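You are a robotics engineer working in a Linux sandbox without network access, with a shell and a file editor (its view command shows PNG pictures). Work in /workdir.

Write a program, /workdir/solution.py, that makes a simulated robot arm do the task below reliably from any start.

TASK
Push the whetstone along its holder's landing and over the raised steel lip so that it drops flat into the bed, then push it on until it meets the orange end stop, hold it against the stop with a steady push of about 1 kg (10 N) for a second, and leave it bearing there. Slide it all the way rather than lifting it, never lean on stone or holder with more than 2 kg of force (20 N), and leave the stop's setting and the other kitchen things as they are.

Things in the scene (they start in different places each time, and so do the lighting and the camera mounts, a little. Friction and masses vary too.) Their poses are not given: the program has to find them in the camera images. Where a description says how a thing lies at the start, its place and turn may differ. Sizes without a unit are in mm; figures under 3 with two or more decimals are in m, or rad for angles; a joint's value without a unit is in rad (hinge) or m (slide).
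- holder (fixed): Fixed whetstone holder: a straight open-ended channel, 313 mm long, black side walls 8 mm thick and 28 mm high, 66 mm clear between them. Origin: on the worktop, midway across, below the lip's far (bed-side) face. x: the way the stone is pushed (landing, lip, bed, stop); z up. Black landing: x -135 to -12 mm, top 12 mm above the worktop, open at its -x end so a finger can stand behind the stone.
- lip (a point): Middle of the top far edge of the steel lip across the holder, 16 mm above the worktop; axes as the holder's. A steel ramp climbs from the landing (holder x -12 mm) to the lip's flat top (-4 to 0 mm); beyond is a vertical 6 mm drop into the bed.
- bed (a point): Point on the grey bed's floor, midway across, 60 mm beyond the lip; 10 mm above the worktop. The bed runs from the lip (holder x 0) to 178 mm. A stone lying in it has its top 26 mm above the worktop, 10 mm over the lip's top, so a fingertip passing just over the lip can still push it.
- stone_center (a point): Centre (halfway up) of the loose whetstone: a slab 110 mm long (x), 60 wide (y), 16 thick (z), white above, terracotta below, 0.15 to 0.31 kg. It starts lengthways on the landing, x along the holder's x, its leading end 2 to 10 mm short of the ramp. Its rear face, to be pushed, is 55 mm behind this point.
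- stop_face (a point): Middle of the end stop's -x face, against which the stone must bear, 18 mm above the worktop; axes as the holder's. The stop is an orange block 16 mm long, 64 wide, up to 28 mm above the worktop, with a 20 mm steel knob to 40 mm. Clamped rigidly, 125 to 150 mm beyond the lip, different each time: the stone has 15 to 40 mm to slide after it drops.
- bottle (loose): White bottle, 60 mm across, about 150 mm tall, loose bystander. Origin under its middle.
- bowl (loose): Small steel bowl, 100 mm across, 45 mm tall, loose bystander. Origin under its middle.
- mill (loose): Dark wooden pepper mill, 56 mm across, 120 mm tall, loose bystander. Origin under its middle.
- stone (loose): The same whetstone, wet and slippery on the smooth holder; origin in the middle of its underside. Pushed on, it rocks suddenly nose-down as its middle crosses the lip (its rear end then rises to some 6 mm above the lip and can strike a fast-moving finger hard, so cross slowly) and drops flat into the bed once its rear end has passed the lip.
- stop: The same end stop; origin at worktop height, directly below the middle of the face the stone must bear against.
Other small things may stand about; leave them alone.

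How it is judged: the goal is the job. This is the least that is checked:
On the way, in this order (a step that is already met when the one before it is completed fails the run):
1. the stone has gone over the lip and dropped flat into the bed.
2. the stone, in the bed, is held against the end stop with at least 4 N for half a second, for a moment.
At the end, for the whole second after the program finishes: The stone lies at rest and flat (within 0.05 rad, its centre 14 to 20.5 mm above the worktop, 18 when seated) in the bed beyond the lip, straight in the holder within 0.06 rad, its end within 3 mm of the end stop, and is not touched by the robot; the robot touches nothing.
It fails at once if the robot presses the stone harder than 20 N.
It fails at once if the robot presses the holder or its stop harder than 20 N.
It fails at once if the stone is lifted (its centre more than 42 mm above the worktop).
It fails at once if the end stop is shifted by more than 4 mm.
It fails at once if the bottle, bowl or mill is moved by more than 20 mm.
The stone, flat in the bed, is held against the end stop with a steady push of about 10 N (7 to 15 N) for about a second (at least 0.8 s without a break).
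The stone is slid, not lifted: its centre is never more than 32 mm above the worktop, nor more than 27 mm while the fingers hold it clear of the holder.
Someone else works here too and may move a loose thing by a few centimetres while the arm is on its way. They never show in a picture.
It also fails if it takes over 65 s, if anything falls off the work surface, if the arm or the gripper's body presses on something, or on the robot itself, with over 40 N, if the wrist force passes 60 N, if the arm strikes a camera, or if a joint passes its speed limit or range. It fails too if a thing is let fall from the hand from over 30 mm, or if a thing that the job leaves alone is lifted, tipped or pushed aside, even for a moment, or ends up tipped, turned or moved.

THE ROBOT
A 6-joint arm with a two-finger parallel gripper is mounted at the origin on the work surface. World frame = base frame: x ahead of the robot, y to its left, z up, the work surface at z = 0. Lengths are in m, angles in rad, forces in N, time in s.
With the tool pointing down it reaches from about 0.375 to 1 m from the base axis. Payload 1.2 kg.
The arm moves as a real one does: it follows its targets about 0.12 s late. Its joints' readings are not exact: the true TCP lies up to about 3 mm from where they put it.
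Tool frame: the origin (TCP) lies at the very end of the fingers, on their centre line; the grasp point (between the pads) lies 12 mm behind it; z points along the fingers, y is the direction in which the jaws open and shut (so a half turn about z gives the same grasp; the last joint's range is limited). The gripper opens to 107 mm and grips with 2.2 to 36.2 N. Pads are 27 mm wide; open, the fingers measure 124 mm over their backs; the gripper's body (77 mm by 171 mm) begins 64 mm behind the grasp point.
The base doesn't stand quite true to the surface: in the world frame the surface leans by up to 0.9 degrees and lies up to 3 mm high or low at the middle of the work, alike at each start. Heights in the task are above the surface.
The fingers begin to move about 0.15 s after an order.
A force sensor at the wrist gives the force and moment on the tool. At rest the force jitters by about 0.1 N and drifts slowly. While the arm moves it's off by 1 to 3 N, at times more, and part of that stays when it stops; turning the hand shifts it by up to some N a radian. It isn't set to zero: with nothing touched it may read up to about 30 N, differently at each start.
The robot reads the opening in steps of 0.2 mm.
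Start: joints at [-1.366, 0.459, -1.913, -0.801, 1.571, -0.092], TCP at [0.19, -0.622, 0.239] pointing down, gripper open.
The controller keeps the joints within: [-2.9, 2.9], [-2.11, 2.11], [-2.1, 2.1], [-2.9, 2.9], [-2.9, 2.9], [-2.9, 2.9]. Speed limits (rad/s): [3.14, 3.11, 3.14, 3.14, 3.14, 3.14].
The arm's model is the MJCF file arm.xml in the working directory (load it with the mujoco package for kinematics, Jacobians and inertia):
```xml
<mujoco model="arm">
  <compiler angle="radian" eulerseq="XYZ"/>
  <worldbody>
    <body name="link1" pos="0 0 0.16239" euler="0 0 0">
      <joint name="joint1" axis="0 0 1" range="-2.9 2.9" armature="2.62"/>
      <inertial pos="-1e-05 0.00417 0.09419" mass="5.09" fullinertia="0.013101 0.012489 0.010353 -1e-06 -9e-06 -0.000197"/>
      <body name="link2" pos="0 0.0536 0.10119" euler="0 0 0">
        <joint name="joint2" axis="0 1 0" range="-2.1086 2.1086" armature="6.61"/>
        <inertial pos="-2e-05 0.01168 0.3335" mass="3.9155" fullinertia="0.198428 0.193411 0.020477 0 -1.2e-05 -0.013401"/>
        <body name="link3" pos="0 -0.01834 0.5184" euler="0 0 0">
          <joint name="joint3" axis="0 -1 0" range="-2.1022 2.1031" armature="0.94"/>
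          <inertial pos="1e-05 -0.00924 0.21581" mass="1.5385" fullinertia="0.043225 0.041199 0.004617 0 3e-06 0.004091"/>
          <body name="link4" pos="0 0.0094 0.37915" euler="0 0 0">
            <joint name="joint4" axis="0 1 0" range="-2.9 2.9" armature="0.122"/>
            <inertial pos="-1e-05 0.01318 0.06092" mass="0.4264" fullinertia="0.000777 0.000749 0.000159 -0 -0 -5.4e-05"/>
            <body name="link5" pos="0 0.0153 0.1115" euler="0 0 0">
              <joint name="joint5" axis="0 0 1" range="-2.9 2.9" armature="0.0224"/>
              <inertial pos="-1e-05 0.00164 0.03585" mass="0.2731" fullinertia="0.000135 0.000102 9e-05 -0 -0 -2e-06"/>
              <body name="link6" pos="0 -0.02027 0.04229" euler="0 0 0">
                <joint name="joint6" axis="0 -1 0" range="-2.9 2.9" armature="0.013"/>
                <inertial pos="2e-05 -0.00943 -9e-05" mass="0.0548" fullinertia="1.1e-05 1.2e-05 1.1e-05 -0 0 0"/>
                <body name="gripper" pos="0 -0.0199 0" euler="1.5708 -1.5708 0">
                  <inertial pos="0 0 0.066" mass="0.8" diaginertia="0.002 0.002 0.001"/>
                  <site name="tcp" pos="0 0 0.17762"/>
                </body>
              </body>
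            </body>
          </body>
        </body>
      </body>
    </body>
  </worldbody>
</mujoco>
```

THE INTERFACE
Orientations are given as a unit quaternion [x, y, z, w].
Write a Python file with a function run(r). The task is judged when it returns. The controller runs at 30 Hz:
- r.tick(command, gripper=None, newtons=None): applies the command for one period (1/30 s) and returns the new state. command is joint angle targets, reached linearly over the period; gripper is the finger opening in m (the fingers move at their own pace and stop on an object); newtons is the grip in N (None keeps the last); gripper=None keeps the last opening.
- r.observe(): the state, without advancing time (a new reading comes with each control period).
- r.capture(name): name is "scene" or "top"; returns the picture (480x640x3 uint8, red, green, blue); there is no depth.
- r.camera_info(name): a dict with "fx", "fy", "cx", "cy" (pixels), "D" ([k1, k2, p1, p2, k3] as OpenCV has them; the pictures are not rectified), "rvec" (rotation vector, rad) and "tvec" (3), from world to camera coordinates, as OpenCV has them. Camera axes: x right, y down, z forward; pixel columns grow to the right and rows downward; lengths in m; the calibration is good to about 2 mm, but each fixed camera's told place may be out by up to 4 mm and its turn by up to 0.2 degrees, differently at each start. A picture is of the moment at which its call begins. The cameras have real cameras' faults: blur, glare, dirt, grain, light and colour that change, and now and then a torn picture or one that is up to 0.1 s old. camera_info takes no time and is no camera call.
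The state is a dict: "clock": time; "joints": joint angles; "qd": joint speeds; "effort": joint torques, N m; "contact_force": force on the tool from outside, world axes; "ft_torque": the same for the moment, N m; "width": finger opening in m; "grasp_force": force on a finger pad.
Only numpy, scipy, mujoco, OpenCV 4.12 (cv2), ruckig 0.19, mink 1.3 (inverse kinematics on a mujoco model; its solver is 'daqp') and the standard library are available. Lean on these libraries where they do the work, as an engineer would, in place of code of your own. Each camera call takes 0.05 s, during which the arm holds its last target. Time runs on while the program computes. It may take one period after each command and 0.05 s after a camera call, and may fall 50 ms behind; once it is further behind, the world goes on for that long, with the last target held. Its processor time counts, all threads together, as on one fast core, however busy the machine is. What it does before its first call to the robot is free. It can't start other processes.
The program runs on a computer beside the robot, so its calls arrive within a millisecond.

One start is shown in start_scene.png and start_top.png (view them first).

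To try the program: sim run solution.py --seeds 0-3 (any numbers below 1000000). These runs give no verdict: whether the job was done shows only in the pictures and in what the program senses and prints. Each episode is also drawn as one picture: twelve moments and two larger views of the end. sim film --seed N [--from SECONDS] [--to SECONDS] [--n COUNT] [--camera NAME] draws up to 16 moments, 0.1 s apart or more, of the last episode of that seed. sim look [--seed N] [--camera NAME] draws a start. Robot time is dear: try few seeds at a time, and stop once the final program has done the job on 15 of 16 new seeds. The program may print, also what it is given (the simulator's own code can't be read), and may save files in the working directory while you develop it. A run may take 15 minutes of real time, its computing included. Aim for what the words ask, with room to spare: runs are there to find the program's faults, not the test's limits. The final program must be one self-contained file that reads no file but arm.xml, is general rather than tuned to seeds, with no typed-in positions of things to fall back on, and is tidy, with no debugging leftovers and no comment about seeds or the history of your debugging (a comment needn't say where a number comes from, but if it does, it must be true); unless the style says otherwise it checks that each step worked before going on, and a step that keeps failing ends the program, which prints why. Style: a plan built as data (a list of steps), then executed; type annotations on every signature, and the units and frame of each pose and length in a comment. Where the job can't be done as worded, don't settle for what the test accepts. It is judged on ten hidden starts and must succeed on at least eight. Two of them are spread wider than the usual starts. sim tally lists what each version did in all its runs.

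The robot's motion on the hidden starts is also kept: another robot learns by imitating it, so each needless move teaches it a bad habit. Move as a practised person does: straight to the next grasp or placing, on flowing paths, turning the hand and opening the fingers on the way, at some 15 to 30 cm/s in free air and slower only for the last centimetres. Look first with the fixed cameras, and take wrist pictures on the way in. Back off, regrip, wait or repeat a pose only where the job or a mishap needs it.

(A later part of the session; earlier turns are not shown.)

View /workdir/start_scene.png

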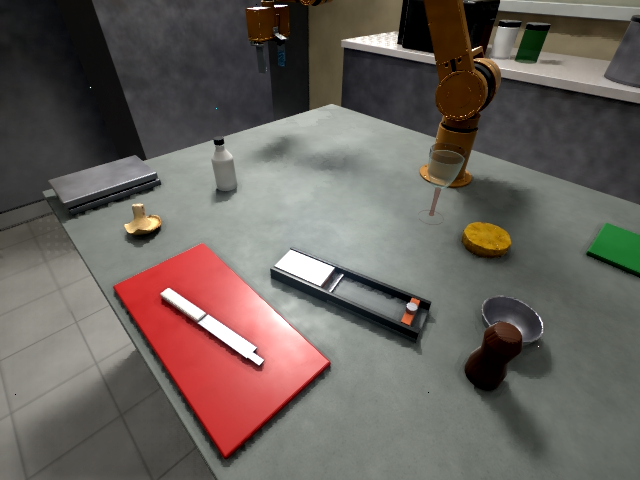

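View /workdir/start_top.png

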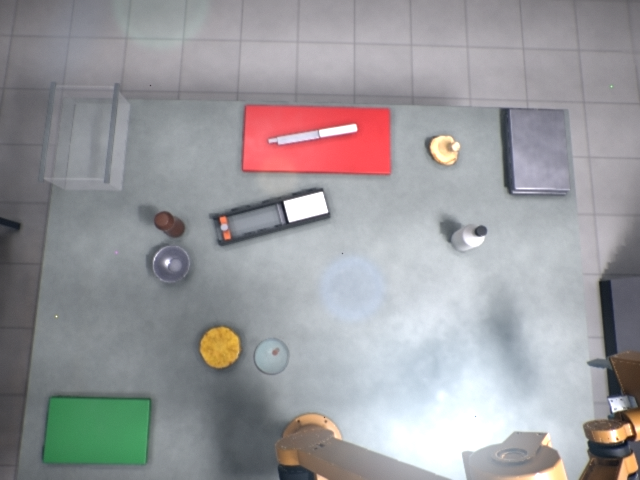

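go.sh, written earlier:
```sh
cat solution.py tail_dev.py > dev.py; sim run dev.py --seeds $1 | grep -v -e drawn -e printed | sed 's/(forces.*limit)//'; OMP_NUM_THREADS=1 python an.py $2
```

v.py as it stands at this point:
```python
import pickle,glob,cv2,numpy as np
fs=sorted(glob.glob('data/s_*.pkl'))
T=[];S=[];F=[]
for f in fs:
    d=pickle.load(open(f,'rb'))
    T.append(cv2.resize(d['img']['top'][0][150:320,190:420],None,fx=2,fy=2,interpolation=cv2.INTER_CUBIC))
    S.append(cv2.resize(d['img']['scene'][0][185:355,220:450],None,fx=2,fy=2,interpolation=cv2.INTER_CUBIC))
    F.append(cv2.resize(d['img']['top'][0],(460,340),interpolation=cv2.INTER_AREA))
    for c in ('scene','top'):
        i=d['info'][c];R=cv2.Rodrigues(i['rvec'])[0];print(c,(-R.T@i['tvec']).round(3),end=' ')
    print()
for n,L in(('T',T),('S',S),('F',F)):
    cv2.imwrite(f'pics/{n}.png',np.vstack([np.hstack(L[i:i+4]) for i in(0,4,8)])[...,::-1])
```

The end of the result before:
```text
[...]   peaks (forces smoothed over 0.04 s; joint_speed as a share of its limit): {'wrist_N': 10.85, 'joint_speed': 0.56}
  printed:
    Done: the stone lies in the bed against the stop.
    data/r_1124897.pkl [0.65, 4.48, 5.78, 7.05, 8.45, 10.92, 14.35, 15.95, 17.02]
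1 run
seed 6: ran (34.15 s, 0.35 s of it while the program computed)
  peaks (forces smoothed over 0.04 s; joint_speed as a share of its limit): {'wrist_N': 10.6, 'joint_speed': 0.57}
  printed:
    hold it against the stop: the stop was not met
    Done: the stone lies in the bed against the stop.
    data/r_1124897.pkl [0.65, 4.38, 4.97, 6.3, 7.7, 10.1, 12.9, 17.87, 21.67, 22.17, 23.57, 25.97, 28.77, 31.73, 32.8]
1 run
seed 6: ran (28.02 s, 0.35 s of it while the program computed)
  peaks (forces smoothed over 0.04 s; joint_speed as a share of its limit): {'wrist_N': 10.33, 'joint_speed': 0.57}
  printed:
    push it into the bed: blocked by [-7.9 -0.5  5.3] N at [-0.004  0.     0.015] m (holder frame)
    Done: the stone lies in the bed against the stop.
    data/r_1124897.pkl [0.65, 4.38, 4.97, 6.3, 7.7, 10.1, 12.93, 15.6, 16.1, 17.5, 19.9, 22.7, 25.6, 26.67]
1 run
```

```bash
cd /workdir; sed -n '1,75p;215,275p' solution.py; echo ......; sed -n '275,$p' solution.py | sed -n '100,$p'; python -m pyflakes solution.py 2>&1 | head; awk 'length>120' solution.py
```

```text
"""Push a whetstone over its holder's lip into the bed and seat it against the end stop.

The holder is found by fitting a drawing of it to both fixed cameras' pictures. The shut
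fingers come down behind the stone and push it along the channel in one stroke, brushing
the landing on the way to learn their true height before they pass over the lip. The last
millimetres and the hold are controlled by the wrist force.

Units are m, rad, N and s. World frame: the robot's base. Holder frame: origin on the
worktop below the lip's far face, x along the push, z up.
"""
from __future__ import annotations

from collections import deque
from dataclasses import astuple, dataclass, replace
from itertools import permutations
from typing import Any, Callable

import cv2
import mink
import mujoco
import numpy as np
import ruckig
from scipy.interpolate import BSpline, CubicSpline
from scipy.optimize import least_squares

Array = np.ndarray
Triple = tuple[float, float, float]

# Sizes of the things (m, holder frame).
HOLDER_REAR, HOLDER_FRONT = -0.135, 0.178
CHANNEL_HALF, OUTER_HALF, WALL_TOP = 0.033, 0.041, 0.028
RAMP_START, LANDING_TOP, LIP_TOP, BED_TOP = -0.012, 0.012, 0.016, 0.010
STONE_LENGTH, STONE_HALF_WIDTH, STONE_THICKNESS = 0.110, 0.030, 0.016
STONE_START_REAR = RAMP_START - 0.006 - STONE_LENGTH  # middle of its range
STOP_LENGTH, STOP_HALF_WIDTH, STOP_RANGE = 0.016, 0.032, (0.125, 0.150)
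KNOB_RADIUS, KNOB_TOP = 0.010, 0.040
FINGER_HALF_WIDTH = 0.0135  # m, from the TCP to the fingers' pushing edge along tool x

# Places of the pushing edge, and margins (m, holder frame). The pushing edge is the shut
# fingertips' lower edge on the side of the stone.
HOVER_HEIGHT = 0.075
ENTRY_HEIGHT = LANDING_TOP + 0.006  # until the landing has been felt
PUSH_HEIGHT = LIP_TOP + 0.004  # over the lip, and 6 mm below the seated stone's top
HEIGHT_DOUBT = 0.009  # how far below its nominal height the landing is felt for
ENTRY_GAP = 0.017  # behind the stone as the fingers come down
FEEL_START, FEEL_END = -0.104, -0.069  # x: the stone's nose is up the ramp, its rear on the landing
STOP_MARGIN = 0.009  # the force takes over this far before the stop is due
STOP_DOUBT = 0.018  # how far from where it was seen the stop may be met
SIGHT_DOUBT = 0.007  # a smaller change in the stone's place may be the camera's error

# Behind the holder the hand leans over it, which keeps the gripper's body away from
# whatever stands there. It comes upright between LEAN_END and FEEL_START.
LEAN = 0.5  # rad about holder y
LEAN_END = -0.144  # m, holder x

# Speeds of the hand (m/s).
TRAVEL_SPEED, LOWER_SPEED, LIFT_SPEED = 0.28, 0.10, 0.15
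ENTRY_SPEED, PUSH_SPEED, TIPPING_SPEED, SINK_SPEED, CREEP_SPEED = 0.030, 0.022, 0.015, 0.005, 0.007
TRAVEL_JOINT_SPEED = 1.8  # rad/s

# Forces (N).
TOUCH_FORCE, BLOCKED_FORCE, COLLISION_FORCE = 3.3, 8.0, 15.0
HOLD_FORCE, HOLD_BAND = 10.0, 2.0
HOLD_TIME = 1.0  # s
HOLD_GAIN = 0.0009  # m/s of advance for each N that is lacking

PERIOD = 1 / 30  # s
MIN_SHARE = 0.2  # least share of a picture's detail that a believable fit explains
MIN_WARMTH = 1.0  # least excess of red over blue in the stop, in roots of grey levels
ATTEMPTS = 3


class StepFailed(Exception):
    """A step did not work; the message says why."""

        """The patch as `layout` would fill it, one channel for each material."""
        solids = self._solids(layout)
        pixels = self.camera.project(layout.to_world(np.vstack([corners for corners, _ in solids])))
        fine = np.rint(((pixels - self.origin + 0.5) * self.OVERSAMPLE - 0.5) * 16).astype(np.int32)
        canvas = np.zeros((self.shape[0] * self.OVERSAMPLE, self.shape[1] * self.OVERSAMPLE, 4), np.uint8)
        first = 0
        for corners, material in solids:
            cv2.fillConvexPoly(canvas, cv2.convexHull(fine[first:first + len(corners)]), material, shift=4)
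            first += len(corners)
        return cv2.resize(canvas, self.shape[::-1], interpolation=cv2.INTER_AREA)

    def _colour(self, layout: Layout) -> tuple[Array, Array]:
        """The materials' best colours (rows: black, white, orange, grey; columns: brightness,
        warmth), and what is left of the picture once the drawing is taken away."""
        drawn = self._detail(self._draw(layout), 1.0)
        colours = np.linalg.solve(drawn.T @ drawn + np.eye(4), drawn.T @ self.seen)
        return colours * 255, (self.seen - drawn @ colours).ravel()

    def explained(self, layout: Layout) -> float:
        """How much of the picture's detail the layout explains (sum of squares)."""
        return float(np.sum(self.seen**2) - np.sum(self._colour(layout)[1] ** 2))

    def warmth(self, layout: Layout) -> float:
        """How much redder than blue the picture is where the layout has the stop."""
        return float(self._colour(layout)[0][2, 1])

    def believable(self, layout: Layout) -> bool:
        """Whether the layout explains a fair share of the detail, with dark walls and a brighter stone."""
        black, white = self._colour(layout)[0][:2, 0]
        return bool(self.explained(layout) > MIN_SHARE * np.sum(self.seen**2) and black < min(0.0, white))

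    def refine(self, layout: Layout, names: tuple[str, ...]) -> Layout:
        """The best layout nearby, changing only the fields `names`."""
        start = np.array([getattr(layout, name) for name in names])
        unit = np.array([0.008 if name == "yaw" else 0.001 for name in names])  # rad or m

        def at(offset: Array) -> Layout:
            return replace(layout, **dict(zip(names, start + offset * unit)))

        def residual(offset: Array) -> Array:
            return self._colour(at(offset))[1]

        def jacobian(offset: Array) -> Array:
            return np.column_stack([residual(offset + d) - residual(offset - d) for d in np.eye(len(names))]) / 2

        return at(least_squares(residual, np.zeros(len(names)), jacobian,
                                method="lm", x_scale=1.0, ftol=2e-3, max_nfev=8).x)

    def fit_holder(self, rough: Layout) -> Layout:
        """The whole layout, starting from a rough place of the holder."""
        sideways = rough.to_world([(0.0, y, 0.0) for y in np.arange(-4, 5) * 0.004])
        layout = max((replace(rough, x=x, y=y) for x, y, _ in sideways), key=self.explained)
        layout = self.refine(layout, ("x", "y", "yaw"))
        layout = max((replace(layout, stop=x) for x in np.linspace(*STOP_RANGE, 6)), key=self.warmth)
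        return self.refine(layout, ("x", "y", "yaw", "stop", "stone_rear"))

    def fit_stone(self, layout: Layout) -> Layout:
        """The layout with the stone found anew, anywhere along the channel."""
        coarse = np.arange(layout.stop - STONE_LENGTH, HOLDER_REAR - STONE_LENGTH / 2, -0.012)  # m, holder x
        layout = max((replace(layout, stone_rear=x) for x in coarse), key=self.explained)
        fine = layout.stone_rear + np.arange(-3, 4) * 0.002
......
        folds = start[4] * goal[4] < 0  # the hand then swings sideways and needs more room below
        crest = 0.37 if folds else 0.26  # m, world z
        knots = [0, 0, 0, 0, 0.5, 1, 1, 1, 1]
        places = BSpline(knots, np.array([begin, [*(0.85 * begin + 0.15 * end)[:2], crest - 0.04],
                                          [*(0.3 * begin + 0.7 * end)[:2], crest], [*end[:2], 0.22], end]), 3)
        up = np.array([0, -1, 0, 1, 0, 0])  # raises the arm about its shoulder without tilting the hand
        postures = BSpline(knots, np.array([start, (start + goal + 0.4 * up) / 2, goal + 0.45 * up,
                                            goal + 0.2 * up, goal]), 3)
        waypoints = [start]
        for u in np.linspace(0, 1, 41)[1:]:
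            self.place_task.set_target(mink.SE3.from_translation(places(u)))
            self.posture_task.set_target(postures(u))
            waypoints.append(self._converge([self.place_task, self.posture_task], waypoints[-1]))
        return np.array(waypoints)


class Arm:
    """Streams targets to the robot and keeps watch on the wrist force.

    Successive moves take over each other's speed, so the hand does not stop between them.
    """

    def __init__(self, robot: Any, kinematics: Kinematics, frame: Layout) -> None:
        self.robot, self.kinematics, self.frame = robot, kinematics, frame
        self.state = robot.observe()
        self.joints = np.array(self.state["joints"])  # last target, rad
        self.turn = 0.0  # tool x's angle to the push, rad; set by travel()
        self.forces = deque([self.force()], maxlen=20)  # N, holder frame, newest last
        self.generator = ruckig.Ruckig(3, PERIOD)
        self.motion = ruckig.InputParameter(3)  # the pushing edge's target, m, holder frame
        self.motion.synchronization = ruckig.Synchronization.No
        self.motion.max_acceleration, self.motion.max_jerk = [0.5] * 3, [6.0] * 3

    def place(self) -> Array:
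        """The pushing edge as the joints read (m, holder frame)."""
        edge = np.array([FINGER_HALF_WIDTH * np.cos(self.turn), 0.0, 0.0])  # m, tool frame
        return self.frame.to_holder(self.kinematics.pose(self.state["joints"]).apply(edge))

    def target(self) -> Array:
        """The pushing edge's last target (m, holder frame)."""
        return np.array(self.motion.current_position)

    def force(self) -> Array:
        """The wrist force as read, offset included (N, holder frame)."""
        return np.asarray(self.state["contact_force"]) @ self.frame.rotation()

    def baseline(self) -> Array:
        """The wrist force a moment ago (N, holder frame); it follows the sensor's drift."""
        return np.median(list(self.forces)[:15], axis=0)

    def felt(self) -> Array:
        """The force that has just come up (N, holder frame)."""
        return self.force() - self.baseline()

    def _send(self, joints: Array) -> None:
        """One period toward `joints` (rad), fingers shut."""
        self.joints = joints
        self.state = self.robot.tick(joints, gripper=0.0, newtons=10.0)
        self.forces.append(self.force())

    def _set_motion(self, position: Array, velocity: Any) -> None:
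        """Go on from `position` (m) at `velocity` (m/s), both in the holder frame."""
        self.motion.current_position = list(position)
        self.motion.current_velocity = list(velocity)
        self.motion.current_acceleration = [0.0] * 3

    def _send_target(self) -> None:
        """One period toward the pushing edge's target."""
        self._send(self.kinematics.solve(hand_pose(self.frame, self.target(), self.turn), self.joints))

    def halt(self) -> None:
        """Put the target where the hand is, so that the lagging arm presses no further."""
        self._set_motion(self.place(), np.zeros(3))
        self._send(np.array(self.state["joints"]))

    def rebound(self) -> None:
        """Start upward at once from the hand's present height, still moving forward."""
        x, y, _ = self.target()
        self._set_motion(np.array([x, y, self.place()[2] + 0.001]), (self.motion.current_velocity[0], 0.0, 0.02))

    def _guard(self, limit: float) -> None:
        """Halt and fail if more than `limit` N has come up."""
        felt = self.felt()
        if np.linalg.norm(felt) > limit:
            self.halt()
            raise StepFailed(f"blocked by {felt.round(1)} N at {self.place().round(3)} m (holder frame)")

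    def travel(self, hover: Triple, later: list[Triple]) -> None:
        """Arch over to `hover`, in a posture that also reaches the places `later` (all of the
        pushing edge, m, holder frame), and arrive still moving down."""
        goal, self.turn = self.kinematics.choose_posture(self.frame, [*reversed(later), hover])
        waypoints = self.kinematics.arch(self.joints, goal)
        places = np.array([self.kinematics.pose(joints).translation() for joints in waypoints])
        by_tcp = np.linalg.norm(np.diff(places, axis=0), axis=1) / TRAVEL_SPEED  # s for each leg
        by_joints = np.abs(np.diff(waypoints, axis=0)).max(axis=1) / TRAVEL_JOINT_SPEED
        times = np.r_[0, np.cumsum(np.linalg.norm([by_tcp, by_joints], 6, axis=0))]
        path = CubicSpline(times, waypoints)

        pace, timing = ruckig.InputParameter(1), ruckig.Trajectory(1)  # progress, in s at full speed
        pace.current_position, pace.target_position = [0.0], [times[-1]]
        pace.target_velocity = [LOWER_SPEED / TRAVEL_SPEED]
        pace.max_velocity, pace.max_acceleration, pace.max_jerk = [1.0], [1.6], [6.0]
        ruckig.Ruckig(1).calculate(pace, timing)
        for t in np.linspace(0, timing.duration, round(timing.duration / PERIOD) + 1)[1:]:
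            self._send(path(timing.at_time(t)[0][0]))
            self._guard(COLLISION_FORCE)
        self._set_motion(np.array(hover), (0.0, 0.0, -LOWER_SPEED))

    def glide(self, goal: Triple, speeds: Triple, until: Callable[[], bool] | None = None,
              limit: float = BLOCKED_FORCE) -> bool:
        """Move the pushing edge toward `goal` (m, holder frame), each axis at its own speed (m/s),
        failing on more than `limit` N. True if `until` came true before the goal."""
        self.motion.target_position, self.motion.max_velocity = list(goal), list(speeds)
        output, result = ruckig.OutputParameter(3), ruckig.Result.Working
        self.generator.reset()
        while not (until and until()):
            if result == ruckig.Result.Finished:
                return False
            result = self.generator.update(self.motion, output)
            output.pass_to_input(self.motion)
            self._send_target()
            self._guard(limit)
        return True

    def creep(self, speed: float) -> None:
        """One period along holder x at `speed` (m/s)."""
        velocity = np.array([speed, 0.0, 0.0])
        self._set_motion(self.target() + velocity * PERIOD, velocity)
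        self._send_target()


# ---------------------------------------------------------------------------
# The job
# ---------------------------------------------------------------------------
class Job:
    """What is known of the scene, and the actions that the plan is made of."""

    def __init__(self, robot: Any, kinematics: Kinematics) -> None:
        self.robot = robot
        self.cameras = {name: Camera(robot.camera_info(name)) for name in ("top", "scene")}
        views = self._survey()
        self.scene_view = views["scene"]  # the one camera that the working arm does not block
        self.layout = Layout(*np.mean([astuple(view) for view in views.values()], axis=0))
        self.stone_rear = self.layout.stone_rear  # m, holder x, as last seen
        self.seated = self.layout.stop - STONE_LENGTH  # the stone's rear face at the stop, m, holder x
        self.height = ENTRY_HEIGHT  # of the pushing edge, m, holder z; corrected by touch
        self.arm = Arm(robot, kinematics, self.layout)

    def _survey(self) -> dict[str, Layout]:
        """Find the holder in both cameras, with new pictures if need be."""
        for _ in range(ATTEMPTS):
            pictures = {name: np.median([self.robot.capture(name) for _ in range(3)], axis=0).astype(np.uint8)
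                        for name in self.cameras}
            try:
                return fit_views(self.cameras, pictures)
            except StepFailed as failure:
                print(f"find the holder: {failure}")
        raise StepFailed("the holder could not be found")

    def _see_stone(self, expected: float) -> float:
        """The stone's rear face (m, holder x) in a new picture. If it is not at `expected`
        (m, holder x), two pictures must agree on it."""
        for _ in range(2 * ATTEMPTS):
            match = Match(self.cameras["scene"], self.robot.capture("scene"), self.scene_view)
            view = match.fit_stone(self.scene_view)
            if match.believable(view):
                if abs(view.stone_rear - expected) < SIGHT_DOUBT:
                    return view.stone_rear
                expected = view.stone_rear
            self.arm.halt()
        raise StepFailed("the stone cannot be seen clearly")

    def _entry(self) -> float:
        """Where the fingers come down (m, holder x): behind the stone, with landing left to feel."""
        return min(self.stone_rear - ENTRY_GAP, FEEL_START - 0.012)

    def reach(self) -> None:
        """Travel to above the entry, shutting the fingers on the way."""
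        entry = self._entry()
        stroke = [(x, 0.0, PUSH_HEIGHT) for x in np.linspace(entry, self.seated + STOP_MARGIN, 14)]
        self.arm.travel((entry, 0.0, HOVER_HEIGHT), stroke)
        if self.arm.state["width"] > 0.004:
            raise StepFailed("the fingers did not shut")

    def lower(self) -> None:
        """Look whether the stone has been moved, and come down behind it."""
        shift = self._see_stone(self.scene_view.stone_rear) - self.scene_view.stone_rear
        if abs(shift) >= SIGHT_DOUBT:
            self.stone_rear = self.layout.stone_rear + shift
        self.height = ENTRY_HEIGHT
        arm, entry, speeds = self.arm, self._entry(), (LOWER_SPEED / 2, LOWER_SPEED / 2, LOWER_SPEED)
        arm.glide((entry, 0.0, HOVER_HEIGHT), speeds, lambda: arm.target()[0] < entry + 0.004)
        arm.glide((entry, 0.0, self.height), speeds, lambda: arm.target()[2] < self.height + 0.006)

    def push(self, end: float, speed: float) -> None:
        """Push at `speed` (m/s) until the edge passes `end` (m, holder x) or the stop is felt."""
        arm = self.arm

        def stop_felt() -> bool:
            return arm.place()[0] > self.seated - STOP_DOUBT and arm.felt()[0] < -TOUCH_FORCE

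        arm.glide((end + 0.02, 0.0, self.height), (speed, speed, LOWER_SPEED),
                  lambda: arm.target()[0] >= end or stop_felt())
        if stop_felt():
            arm.halt()

    def feel_landing(self, end: float, speed: float) -> None:
        """Push on at `speed` (m/s), no further than `end` (m, holder x), sinking until the
        fingertips brush the landing; then rise to the height that clears the lip."""
        arm = self.arm
        if not arm.glide((end, 0.0, LANDING_TOP - HEIGHT_DOUBT), (speed, speed, SINK_SPEED),
                         lambda: arm.felt()[2] > TOUCH_FORCE, COLLISION_FORCE):
            raise StepFailed("the landing was not felt")
        landing = arm.place()[2]  # m, holder z as the joints read
        self.height = landing + PUSH_HEIGHT - LANDING_TOP
        arm.rebound()
        arm.glide((end, 0.0, self.height), (speed, speed, LOWER_SPEED),
                  lambda: arm.place()[2] > landing + 0.003, COLLISION_FORCE)

    def hold(self, newtons: float, seconds: float) -> None:
        """Creep on to the stop and bear on it with `newtons` for `seconds` without a break."""
        arm = self.arm
        sliding = arm.baseline()[0]  # N: the sensor's offset and the stone's friction
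        held, deadline = 0.0, arm.state["clock"] + 8.0  # s
        while held < seconds:
            lack = newtons - (sliding - arm.force()[0])
            held = held + PERIOD if abs(lack) < HOLD_BAND else 0.0
            if arm.place()[0] > self.seated + STOP_DOUBT:
                raise StepFailed("the stop was not met")
            if arm.state["clock"] > deadline:
                raise StepFailed("the force on the stop did not settle")
            arm.creep(min(HOLD_GAIN * lack, CREEP_SPEED))

    def withdraw(self) -> None:
        """Ease off the stone, then rise clear in the same movement."""
        arm = self.arm
        x = arm.target()[0]
        arm.glide((x - 0.02, 0.0, arm.target()[2]), (ENTRY_SPEED,) * 3, lambda: arm.target()[0] < x - 0.006, np.inf)
        arm.glide((x - 0.02, 0.0, HOVER_HEIGHT), (ENTRY_SPEED, ENTRY_SPEED, LIFT_SPEED), limit=COLLISION_FORCE)

    def check_seated(self) -> None:
        """Look whether the stone was left at the stop."""
        seated = self.scene_view.stop - STONE_LENGTH
        gap = seated - self._see_stone(seated)
        if gap >= SIGHT_DOUBT:
            raise StepFailed(f"the stone lies {gap * 1000:.0f} mm short of the stop")


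@dataclass(frozen=True)
class Step:
    """One entry of the plan."""

    name: str
    action: Callable[..., None]
    arguments: tuple[float, ...] = ()
    retry_from: str | None = "come down behind the stone"  # None: a failure ends the job


def make_plan(job: Job) -> list[Step]:
    """The steps in order. Places are the pushing edge's (m, holder x); speeds are in m/s."""
    tipping = -STONE_LENGTH / 2  # the stone's middle is over the lip
    return [
        Step("reach over to the holder", job.reach, retry_from=None),
        Step("come down behind the stone", job.lower),
        Step("push its nose up the ramp", job.push, (FEEL_START, ENTRY_SPEED)),
        Step("feel the landing", job.feel_landing, (FEEL_END, PUSH_SPEED)),
        Step("tip it slowly over the lip", job.push, (tipping + 0.018, TIPPING_SPEED)),
        Step("push it into the bed", job.push, (job.seated - STOP_MARGIN, PUSH_SPEED)),
        Step("hold it against the stop", job.hold, (HOLD_FORCE, HOLD_TIME)),
        Step("withdraw", job.withdraw, retry_from=None),
        Step("check that it is seated", job.check_seated),
    ]


def execute(job: Job, plan: list[Step]) -> None:
    """Run the plan. After a mishap the hand draws clear and the push is begun again."""
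    names = [step.name for step in plan]
    index = failures = 0
    while index < len(plan):
        step = plan[index]
        try:
            step.action(*step.arguments)
            index += 1
        except StepFailed as failure:
            print(f"{step.name}: {failure}")
            failures += 1
            if job.arm.place()[2] < HOVER_HEIGHT - 0.02:
                job.withdraw()
            if step.retry_from is None or failures == ATTEMPTS:
                raise StepFailed(f"could not {step.name}") from failure
            index = names.index(step.retry_from)


def run(r: Any) -> None:
    """Do the job on robot `r`."""
    kinematics = Kinematics()
    try:
        job = Job(r, kinematics)
        execute(job, make_plan(job))
        print("Done: the stone lies in the bed against the stop.")
    except StepFailed as failure:
        print(f"Gave up: {failure}.")
```

```bash
cd /workdir; cat > fuzz.py <<'E'
from solution import *
import io,contextlib
rng=np.random.default_rng(0);K2=Kinematics();K=Kinematics();bad=0;vm=0;T=[]
class R:
    def __init__(s,L):s.q=np.array([-1.366,.459,-1.913,-.801,1.571,-.092]);s.Q=[s.q]*3;s.t=0;s.L=L;s.dz=rng.uniform(-.004,.004);s.dx=rng.uniform(-.008,.008);s.F=np.zeros(3);s.v=0
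    def camera_info(s,n):return dict(fx=1,fy=1,cx=0,cy=0,D=[0]*5,rvec=[0,0,0.],tvec=[0,0,1.])
    def observe(s):return dict(clock=s.t,joints=s.q,contact_force=s.F+rng.normal(0,.3,3),width=0)
    def tick(s,q,**k):
        s.v=max(s.v,abs(q-s.Q[-1]).max()*30);s.Q.append(q);s.q=s.Q[-4];s.t+=1/30
        e=s.L.to_holder(K2.pose(s.q).apply(np.array([.0135*(1 if s.q[4]<0 else -1),0,0])))
        f=np.array([-4500*max(0,e[0]-s.L.stop+.11-s.dx)*(e[2]<.03),0,9000*max(0,.012+s.dz-e[2])])
        s.F=s.L.rotation()@f;return s.observe()
for i in range(250):
    L=Layout(rng.uniform(.38,.68),rng.uniform(-.23,.23),np.radians(rng.uniform(50,130)),rng.uniform(.125,.15),rng.uniform(-.133,-.123))
    sh=rng.choice([0,0,-.04,.03]);r=R(L)
    Job._survey=lambda s:{'top':L,'scene':L}
    Job._see_stone=lambda s,e:e+(sh if e<-.1 else 0)
    o=io.StringIO()
    with contextlib.redirect_stdout(o):
        try:run(r)
        except Exception as e:print('EXC',repr(e)[:200])
    if not o.getvalue().startswith('Done'):bad+=1;print(np.round(astuple(L),3),sh,o.getvalue())
    if r.v>2.5:print('fast',r.v,np.round(astuple(L),3),sh)
    vm=max(vm,r.v);T.append(r.t)
print(bad,vm,max(T))
E
OMP_NUM_THREADS=1 python fuzz.py
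```

```text
0 1.8045559076443594 20.400000000000173
```

```bash
cd /workdir; sim run solution.py --seeds 2000-2015 | grep -v printed | sed 's/(forces.*limit)//' | grep -v drawn; python - <<'E'
import glob,cv2,numpy as np
E=[];D=[]
for s in range(2000,2016):
    im=cv2.imread(glob.glob(f'pics/film_*_{s}.png')[0])
    E.append(im[760:1100,680:1160])
    a,b=im[:225,:300],im[450:675,900:1200]
    D.append(cv2.resize(np.dstack([b.mean(2),b.mean(2),a.mean(2)]).astype(np.uint8),(480,360),interpolation=cv2.INTER_CUBIC))
for n,L in(('E',E),('D',D)):cv2.imwrite(f'pics/{n}.png',np.vstack([np.hstack(L[i:i+4]) for i in range(0,16,4)]))
E
```

View /workdir/pics/E.png

View /workdir/pics/D.png

```text
seed 2000: ran (17.79 s, 0.26 s of it while the program computed)
  peaks : {'wrist_N': 11.16, 'joint_speed': 0.57}
    Done: the stone lies in the bed against the stop.
seed 2001: ran (17.57 s, 0.27 s of it while the program computed)
  peaks : {'wrist_N': 10.87, 'joint_speed': 0.56}
    Done: the stone lies in the bed against the stop.
seed 2002: ran (18.68 s, 0.38 s of it while the program computed)
  peaks : {'wrist_N': 10.61, 'joint_speed': 0.57}
    Done: the stone lies in the bed against the stop.
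seed 2003: ran (17.42 s, 0.32 s of it while the program computed)
  peaks : {'wrist_N': 11.04, 'joint_speed': 0.56}
    Done: the stone lies in the bed against the stop.
seed 2004: ran (17.42 s, 0.29 s of it while the program computed)
  peaks : {'wrist_N': 10.24, 'joint_speed': 0.3}
    Done: the stone lies in the bed against the stop.
seed 2005: ran (17.81 s, 0.31 s of it while the program computed)
  peaks : {'wrist_N': 10.56, 'joint_speed': 0.56}
    Done: the stone lies in the bed against the stop.
seed 2006: ran (19.01 s, 0.31 s of it while the program computed)
  peaks : {'wrist_N': 10.69, 'joint_speed': 0.57}
    Done: the stone lies in the bed against the stop.
seed 2007: ran (18.04 s, 0.28 s of it while the program computed)
  peaks : {'wrist_N': 11.06, 'joint_speed': 0.57}
    Done: the stone lies in the bed against the stop.
seed 2008: ran (17.82 s, 0.28 s of it while the program computed)
  peaks : {'wrist_N': 10.72, 'joint_speed': 0.57}
    Done: the stone lies in the bed against the stop.
seed 2009: ran (18.29 s, 0.29 s of it while the program computed)
  peaks : {'wrist_N': 11.1, 'joint_speed': 0.56}
    Done: the stone lies in the bed against the stop.
seed 2010: ran (17.52 s, 0.28 s of it while the program computed)
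  peaks : {'wrist_N': 10.74, 'joint_speed': 0.57}
    Done: the stone lies in the bed against the stop.
seed 2011: ran (17.32 s, 0.25 s of it while the program computed)
  peaks : {'wrist_N': 10.42, 'joint_speed': 0.57}
    Done: the stone lies in the bed against the stop.
seed 2012: ran (17.33 s, 0.23 s of it while the program computed)
  peaks : {'wrist_N': 10.68, 'joint_speed': 0.57}
    Done: the stone lies in the bed against the stop.
seed 2013: ran (19.42 s, 0.29 s of it while the program computed)
  peaks : {'wrist_N': 10.94, 'joint_speed': 0.56}
    Done: the stone lies in the bed against the stop.
seed 2014: ran (18.67 s, 0.23 s of it while the program computed)
  peaks : {'wrist_N': 10.83, 'joint_speed': 0.57}
    Done: the stone lies in the bed against the stop.
seed 2015: ran (18.19 s, 0.26 s of it while the program computed)
  peaks : {'wrist_N': 10.51, 'joint_speed': 0.57}
    Done: the stone lies in the bed against the stop.
16 run
```

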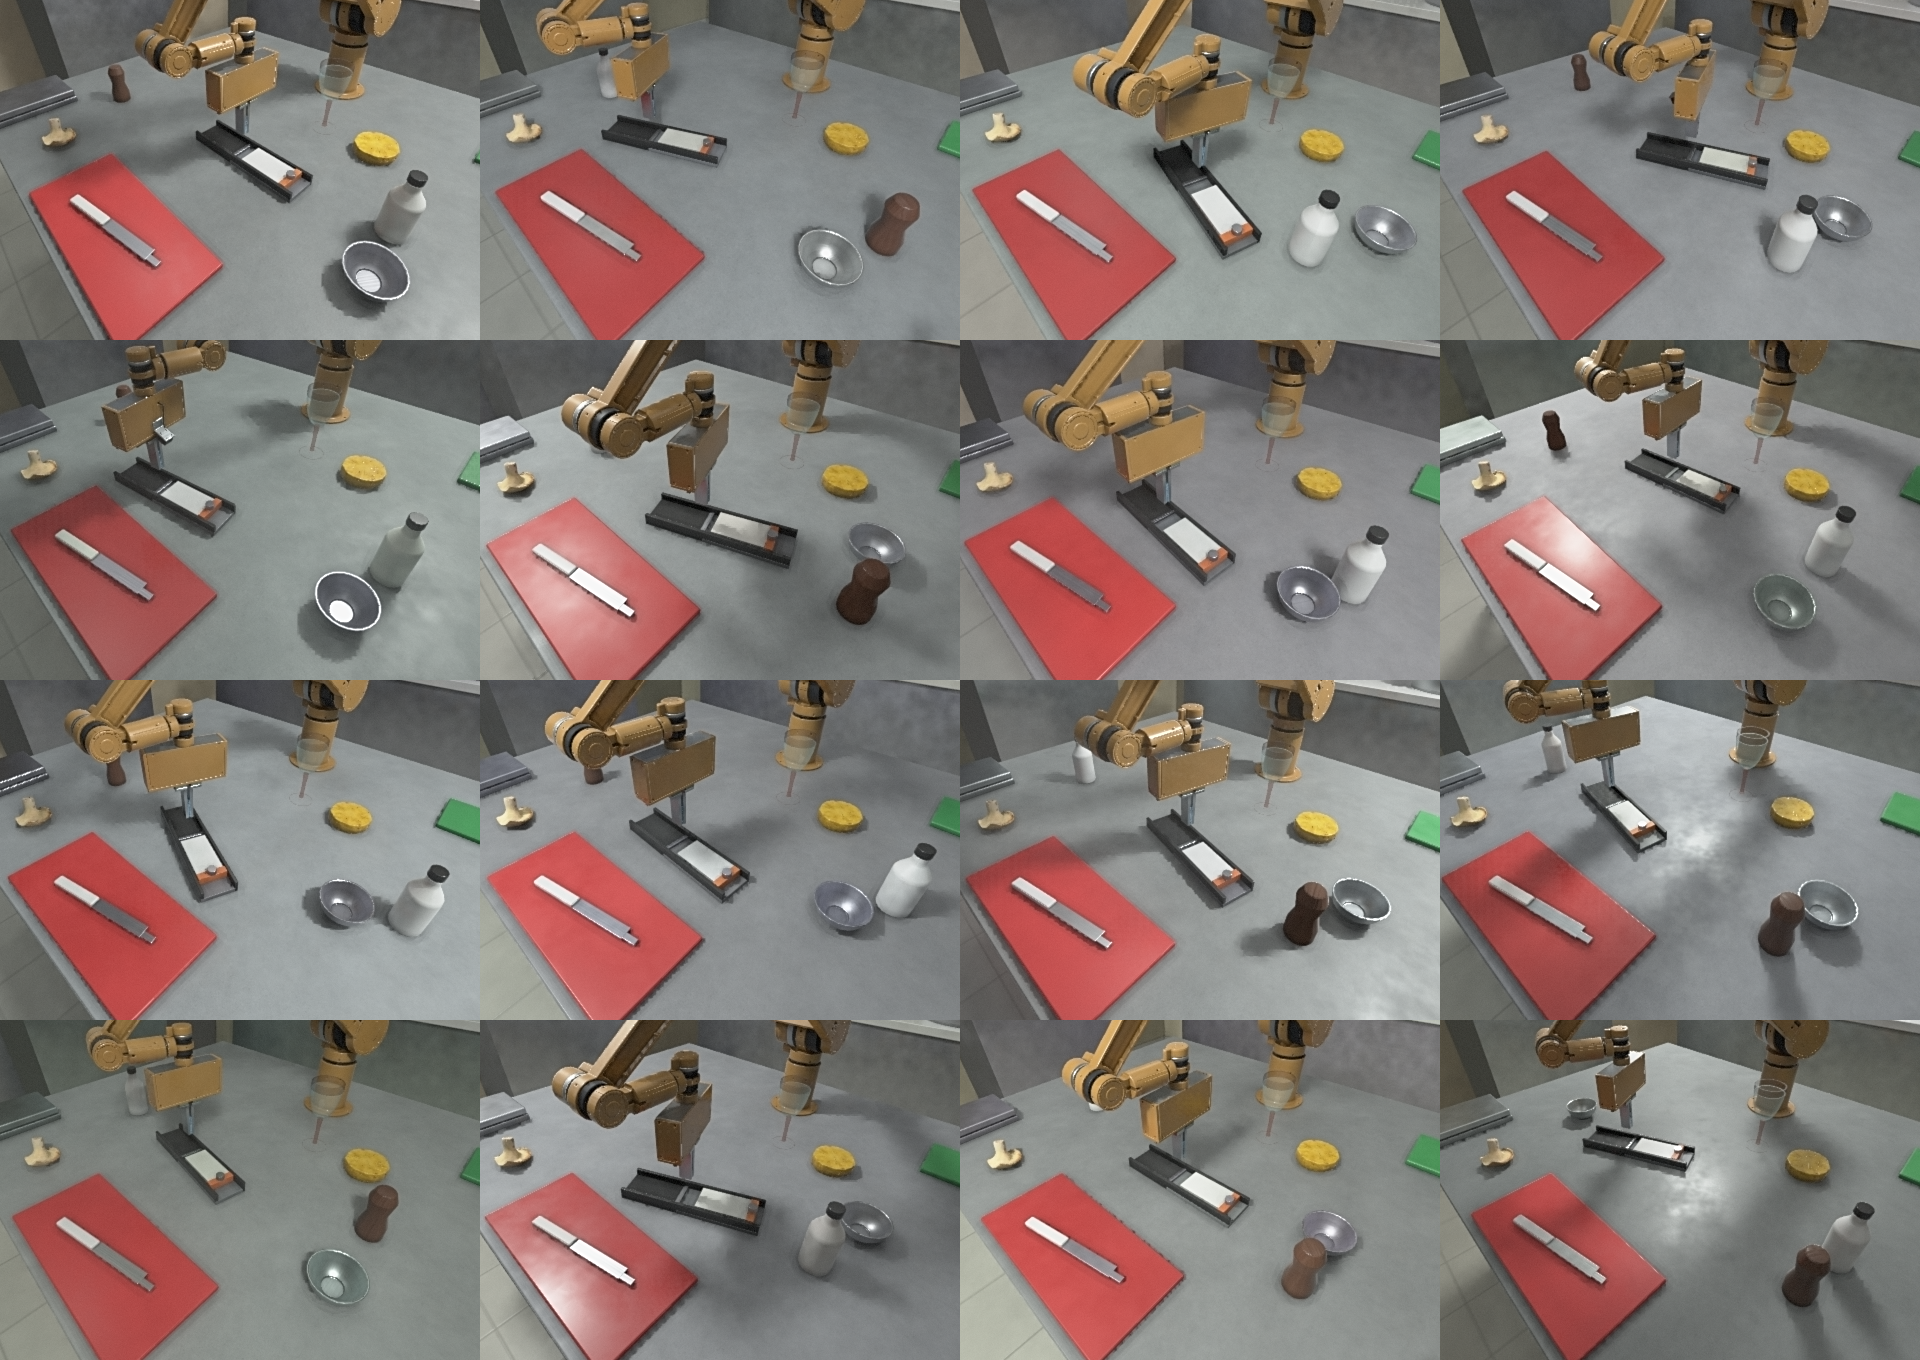

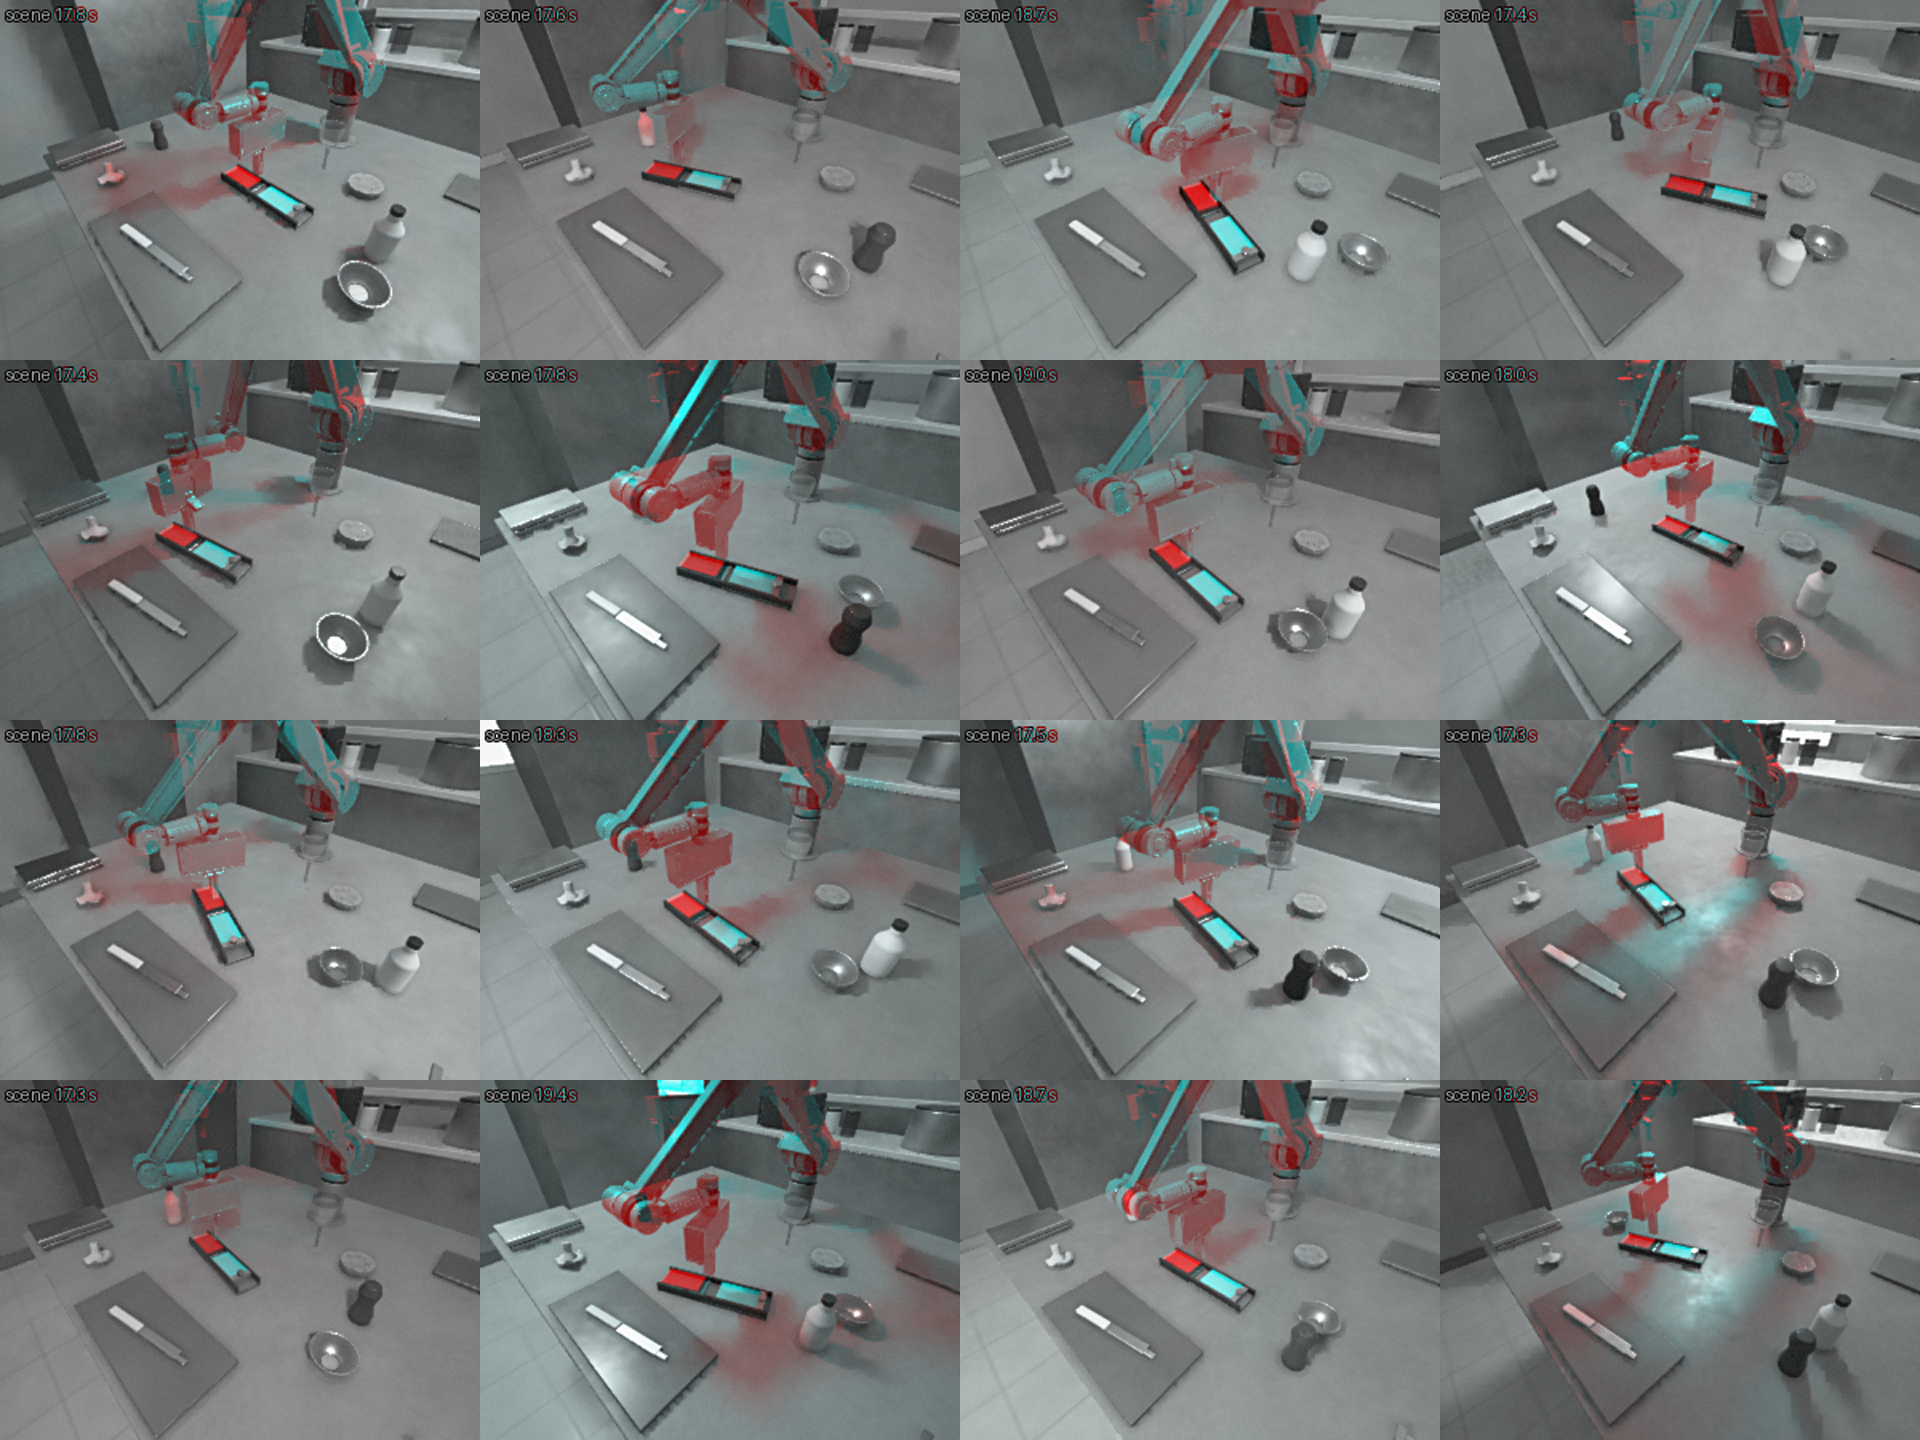

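```bash
cd /workdir; sim tally; mkdir -p dev; mv data go.sh $(ls *.py | grep -v '^solution.py$') dev/; rm -rf __pycache__; ls; wc -l solution.py
```

```text
version 1, probe.py: 12 runs, on seeds 0-11; peak wrist force 0 N, highest fall 0 mm, largest shift of a thing to be left alone 0 mm
version 2, exp1.py: 2 runs, on seeds 0-1; peak wrist force 0 N, highest fall 0 mm, largest shift of a thing to be left alone 0 mm
version 3, exp1.py: 2 runs, on seeds 0-1; peak wrist force 8 N, highest fall 0 mm, largest shift of a thing to be left alone 0 mm
version 4, dev.py: 4 runs, on seeds 0-3; peak wrist force 11 N, highest fall 0 mm, largest shift of a thing to be left alone 0 mm
version 5, dev.py: 6 runs, on seeds 4-9; peak wrist force 11 N, highest fall 0 mm, largest shift of a thing to be left alone 0 mm
version 6, probe.py: 40 runs, on seeds 100-139; peak wrist force 0 N, highest fall 0 mm, largest shift of a thing to be left alone 0 mm
version 7, dev.py: 7 runs, on seeds 109-114,116; peak wrist force 12 N, highest fall 0 mm, largest shift of a thing to be left alone 0 mm
version 8, dev.py: 1 runs, on seeds 116; peak wrist force 11 N, highest fall 0 mm, largest shift of a thing to be left alone 0 mm
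version 9, fault1.py: 1 runs, on seeds 6; peak wrist force 11 N, highest fall 0 mm, largest shift of a thing to be left alone 0 mm
version 10, fault2.py: 1 runs, on seeds 6; peak wrist force 11 N, highest fall 0 mm, largest shift of a thing to be left alone 0 mm
version 11, fault3.py: 1 runs, on seeds 6; peak wrist force 10 N, highest fall 0 mm, largest shift of a thing to be left alone 0 mm
version 12, solution.py as it stands: 16 runs, on seeds 2000-2015; peak wrist force 11 N, highest fall 0 mm, largest shift of a thing to be left alone 0 mm
arm.xml
dev
pics
solution.py
start_scene.png
start_top.png
675 solution.py
```

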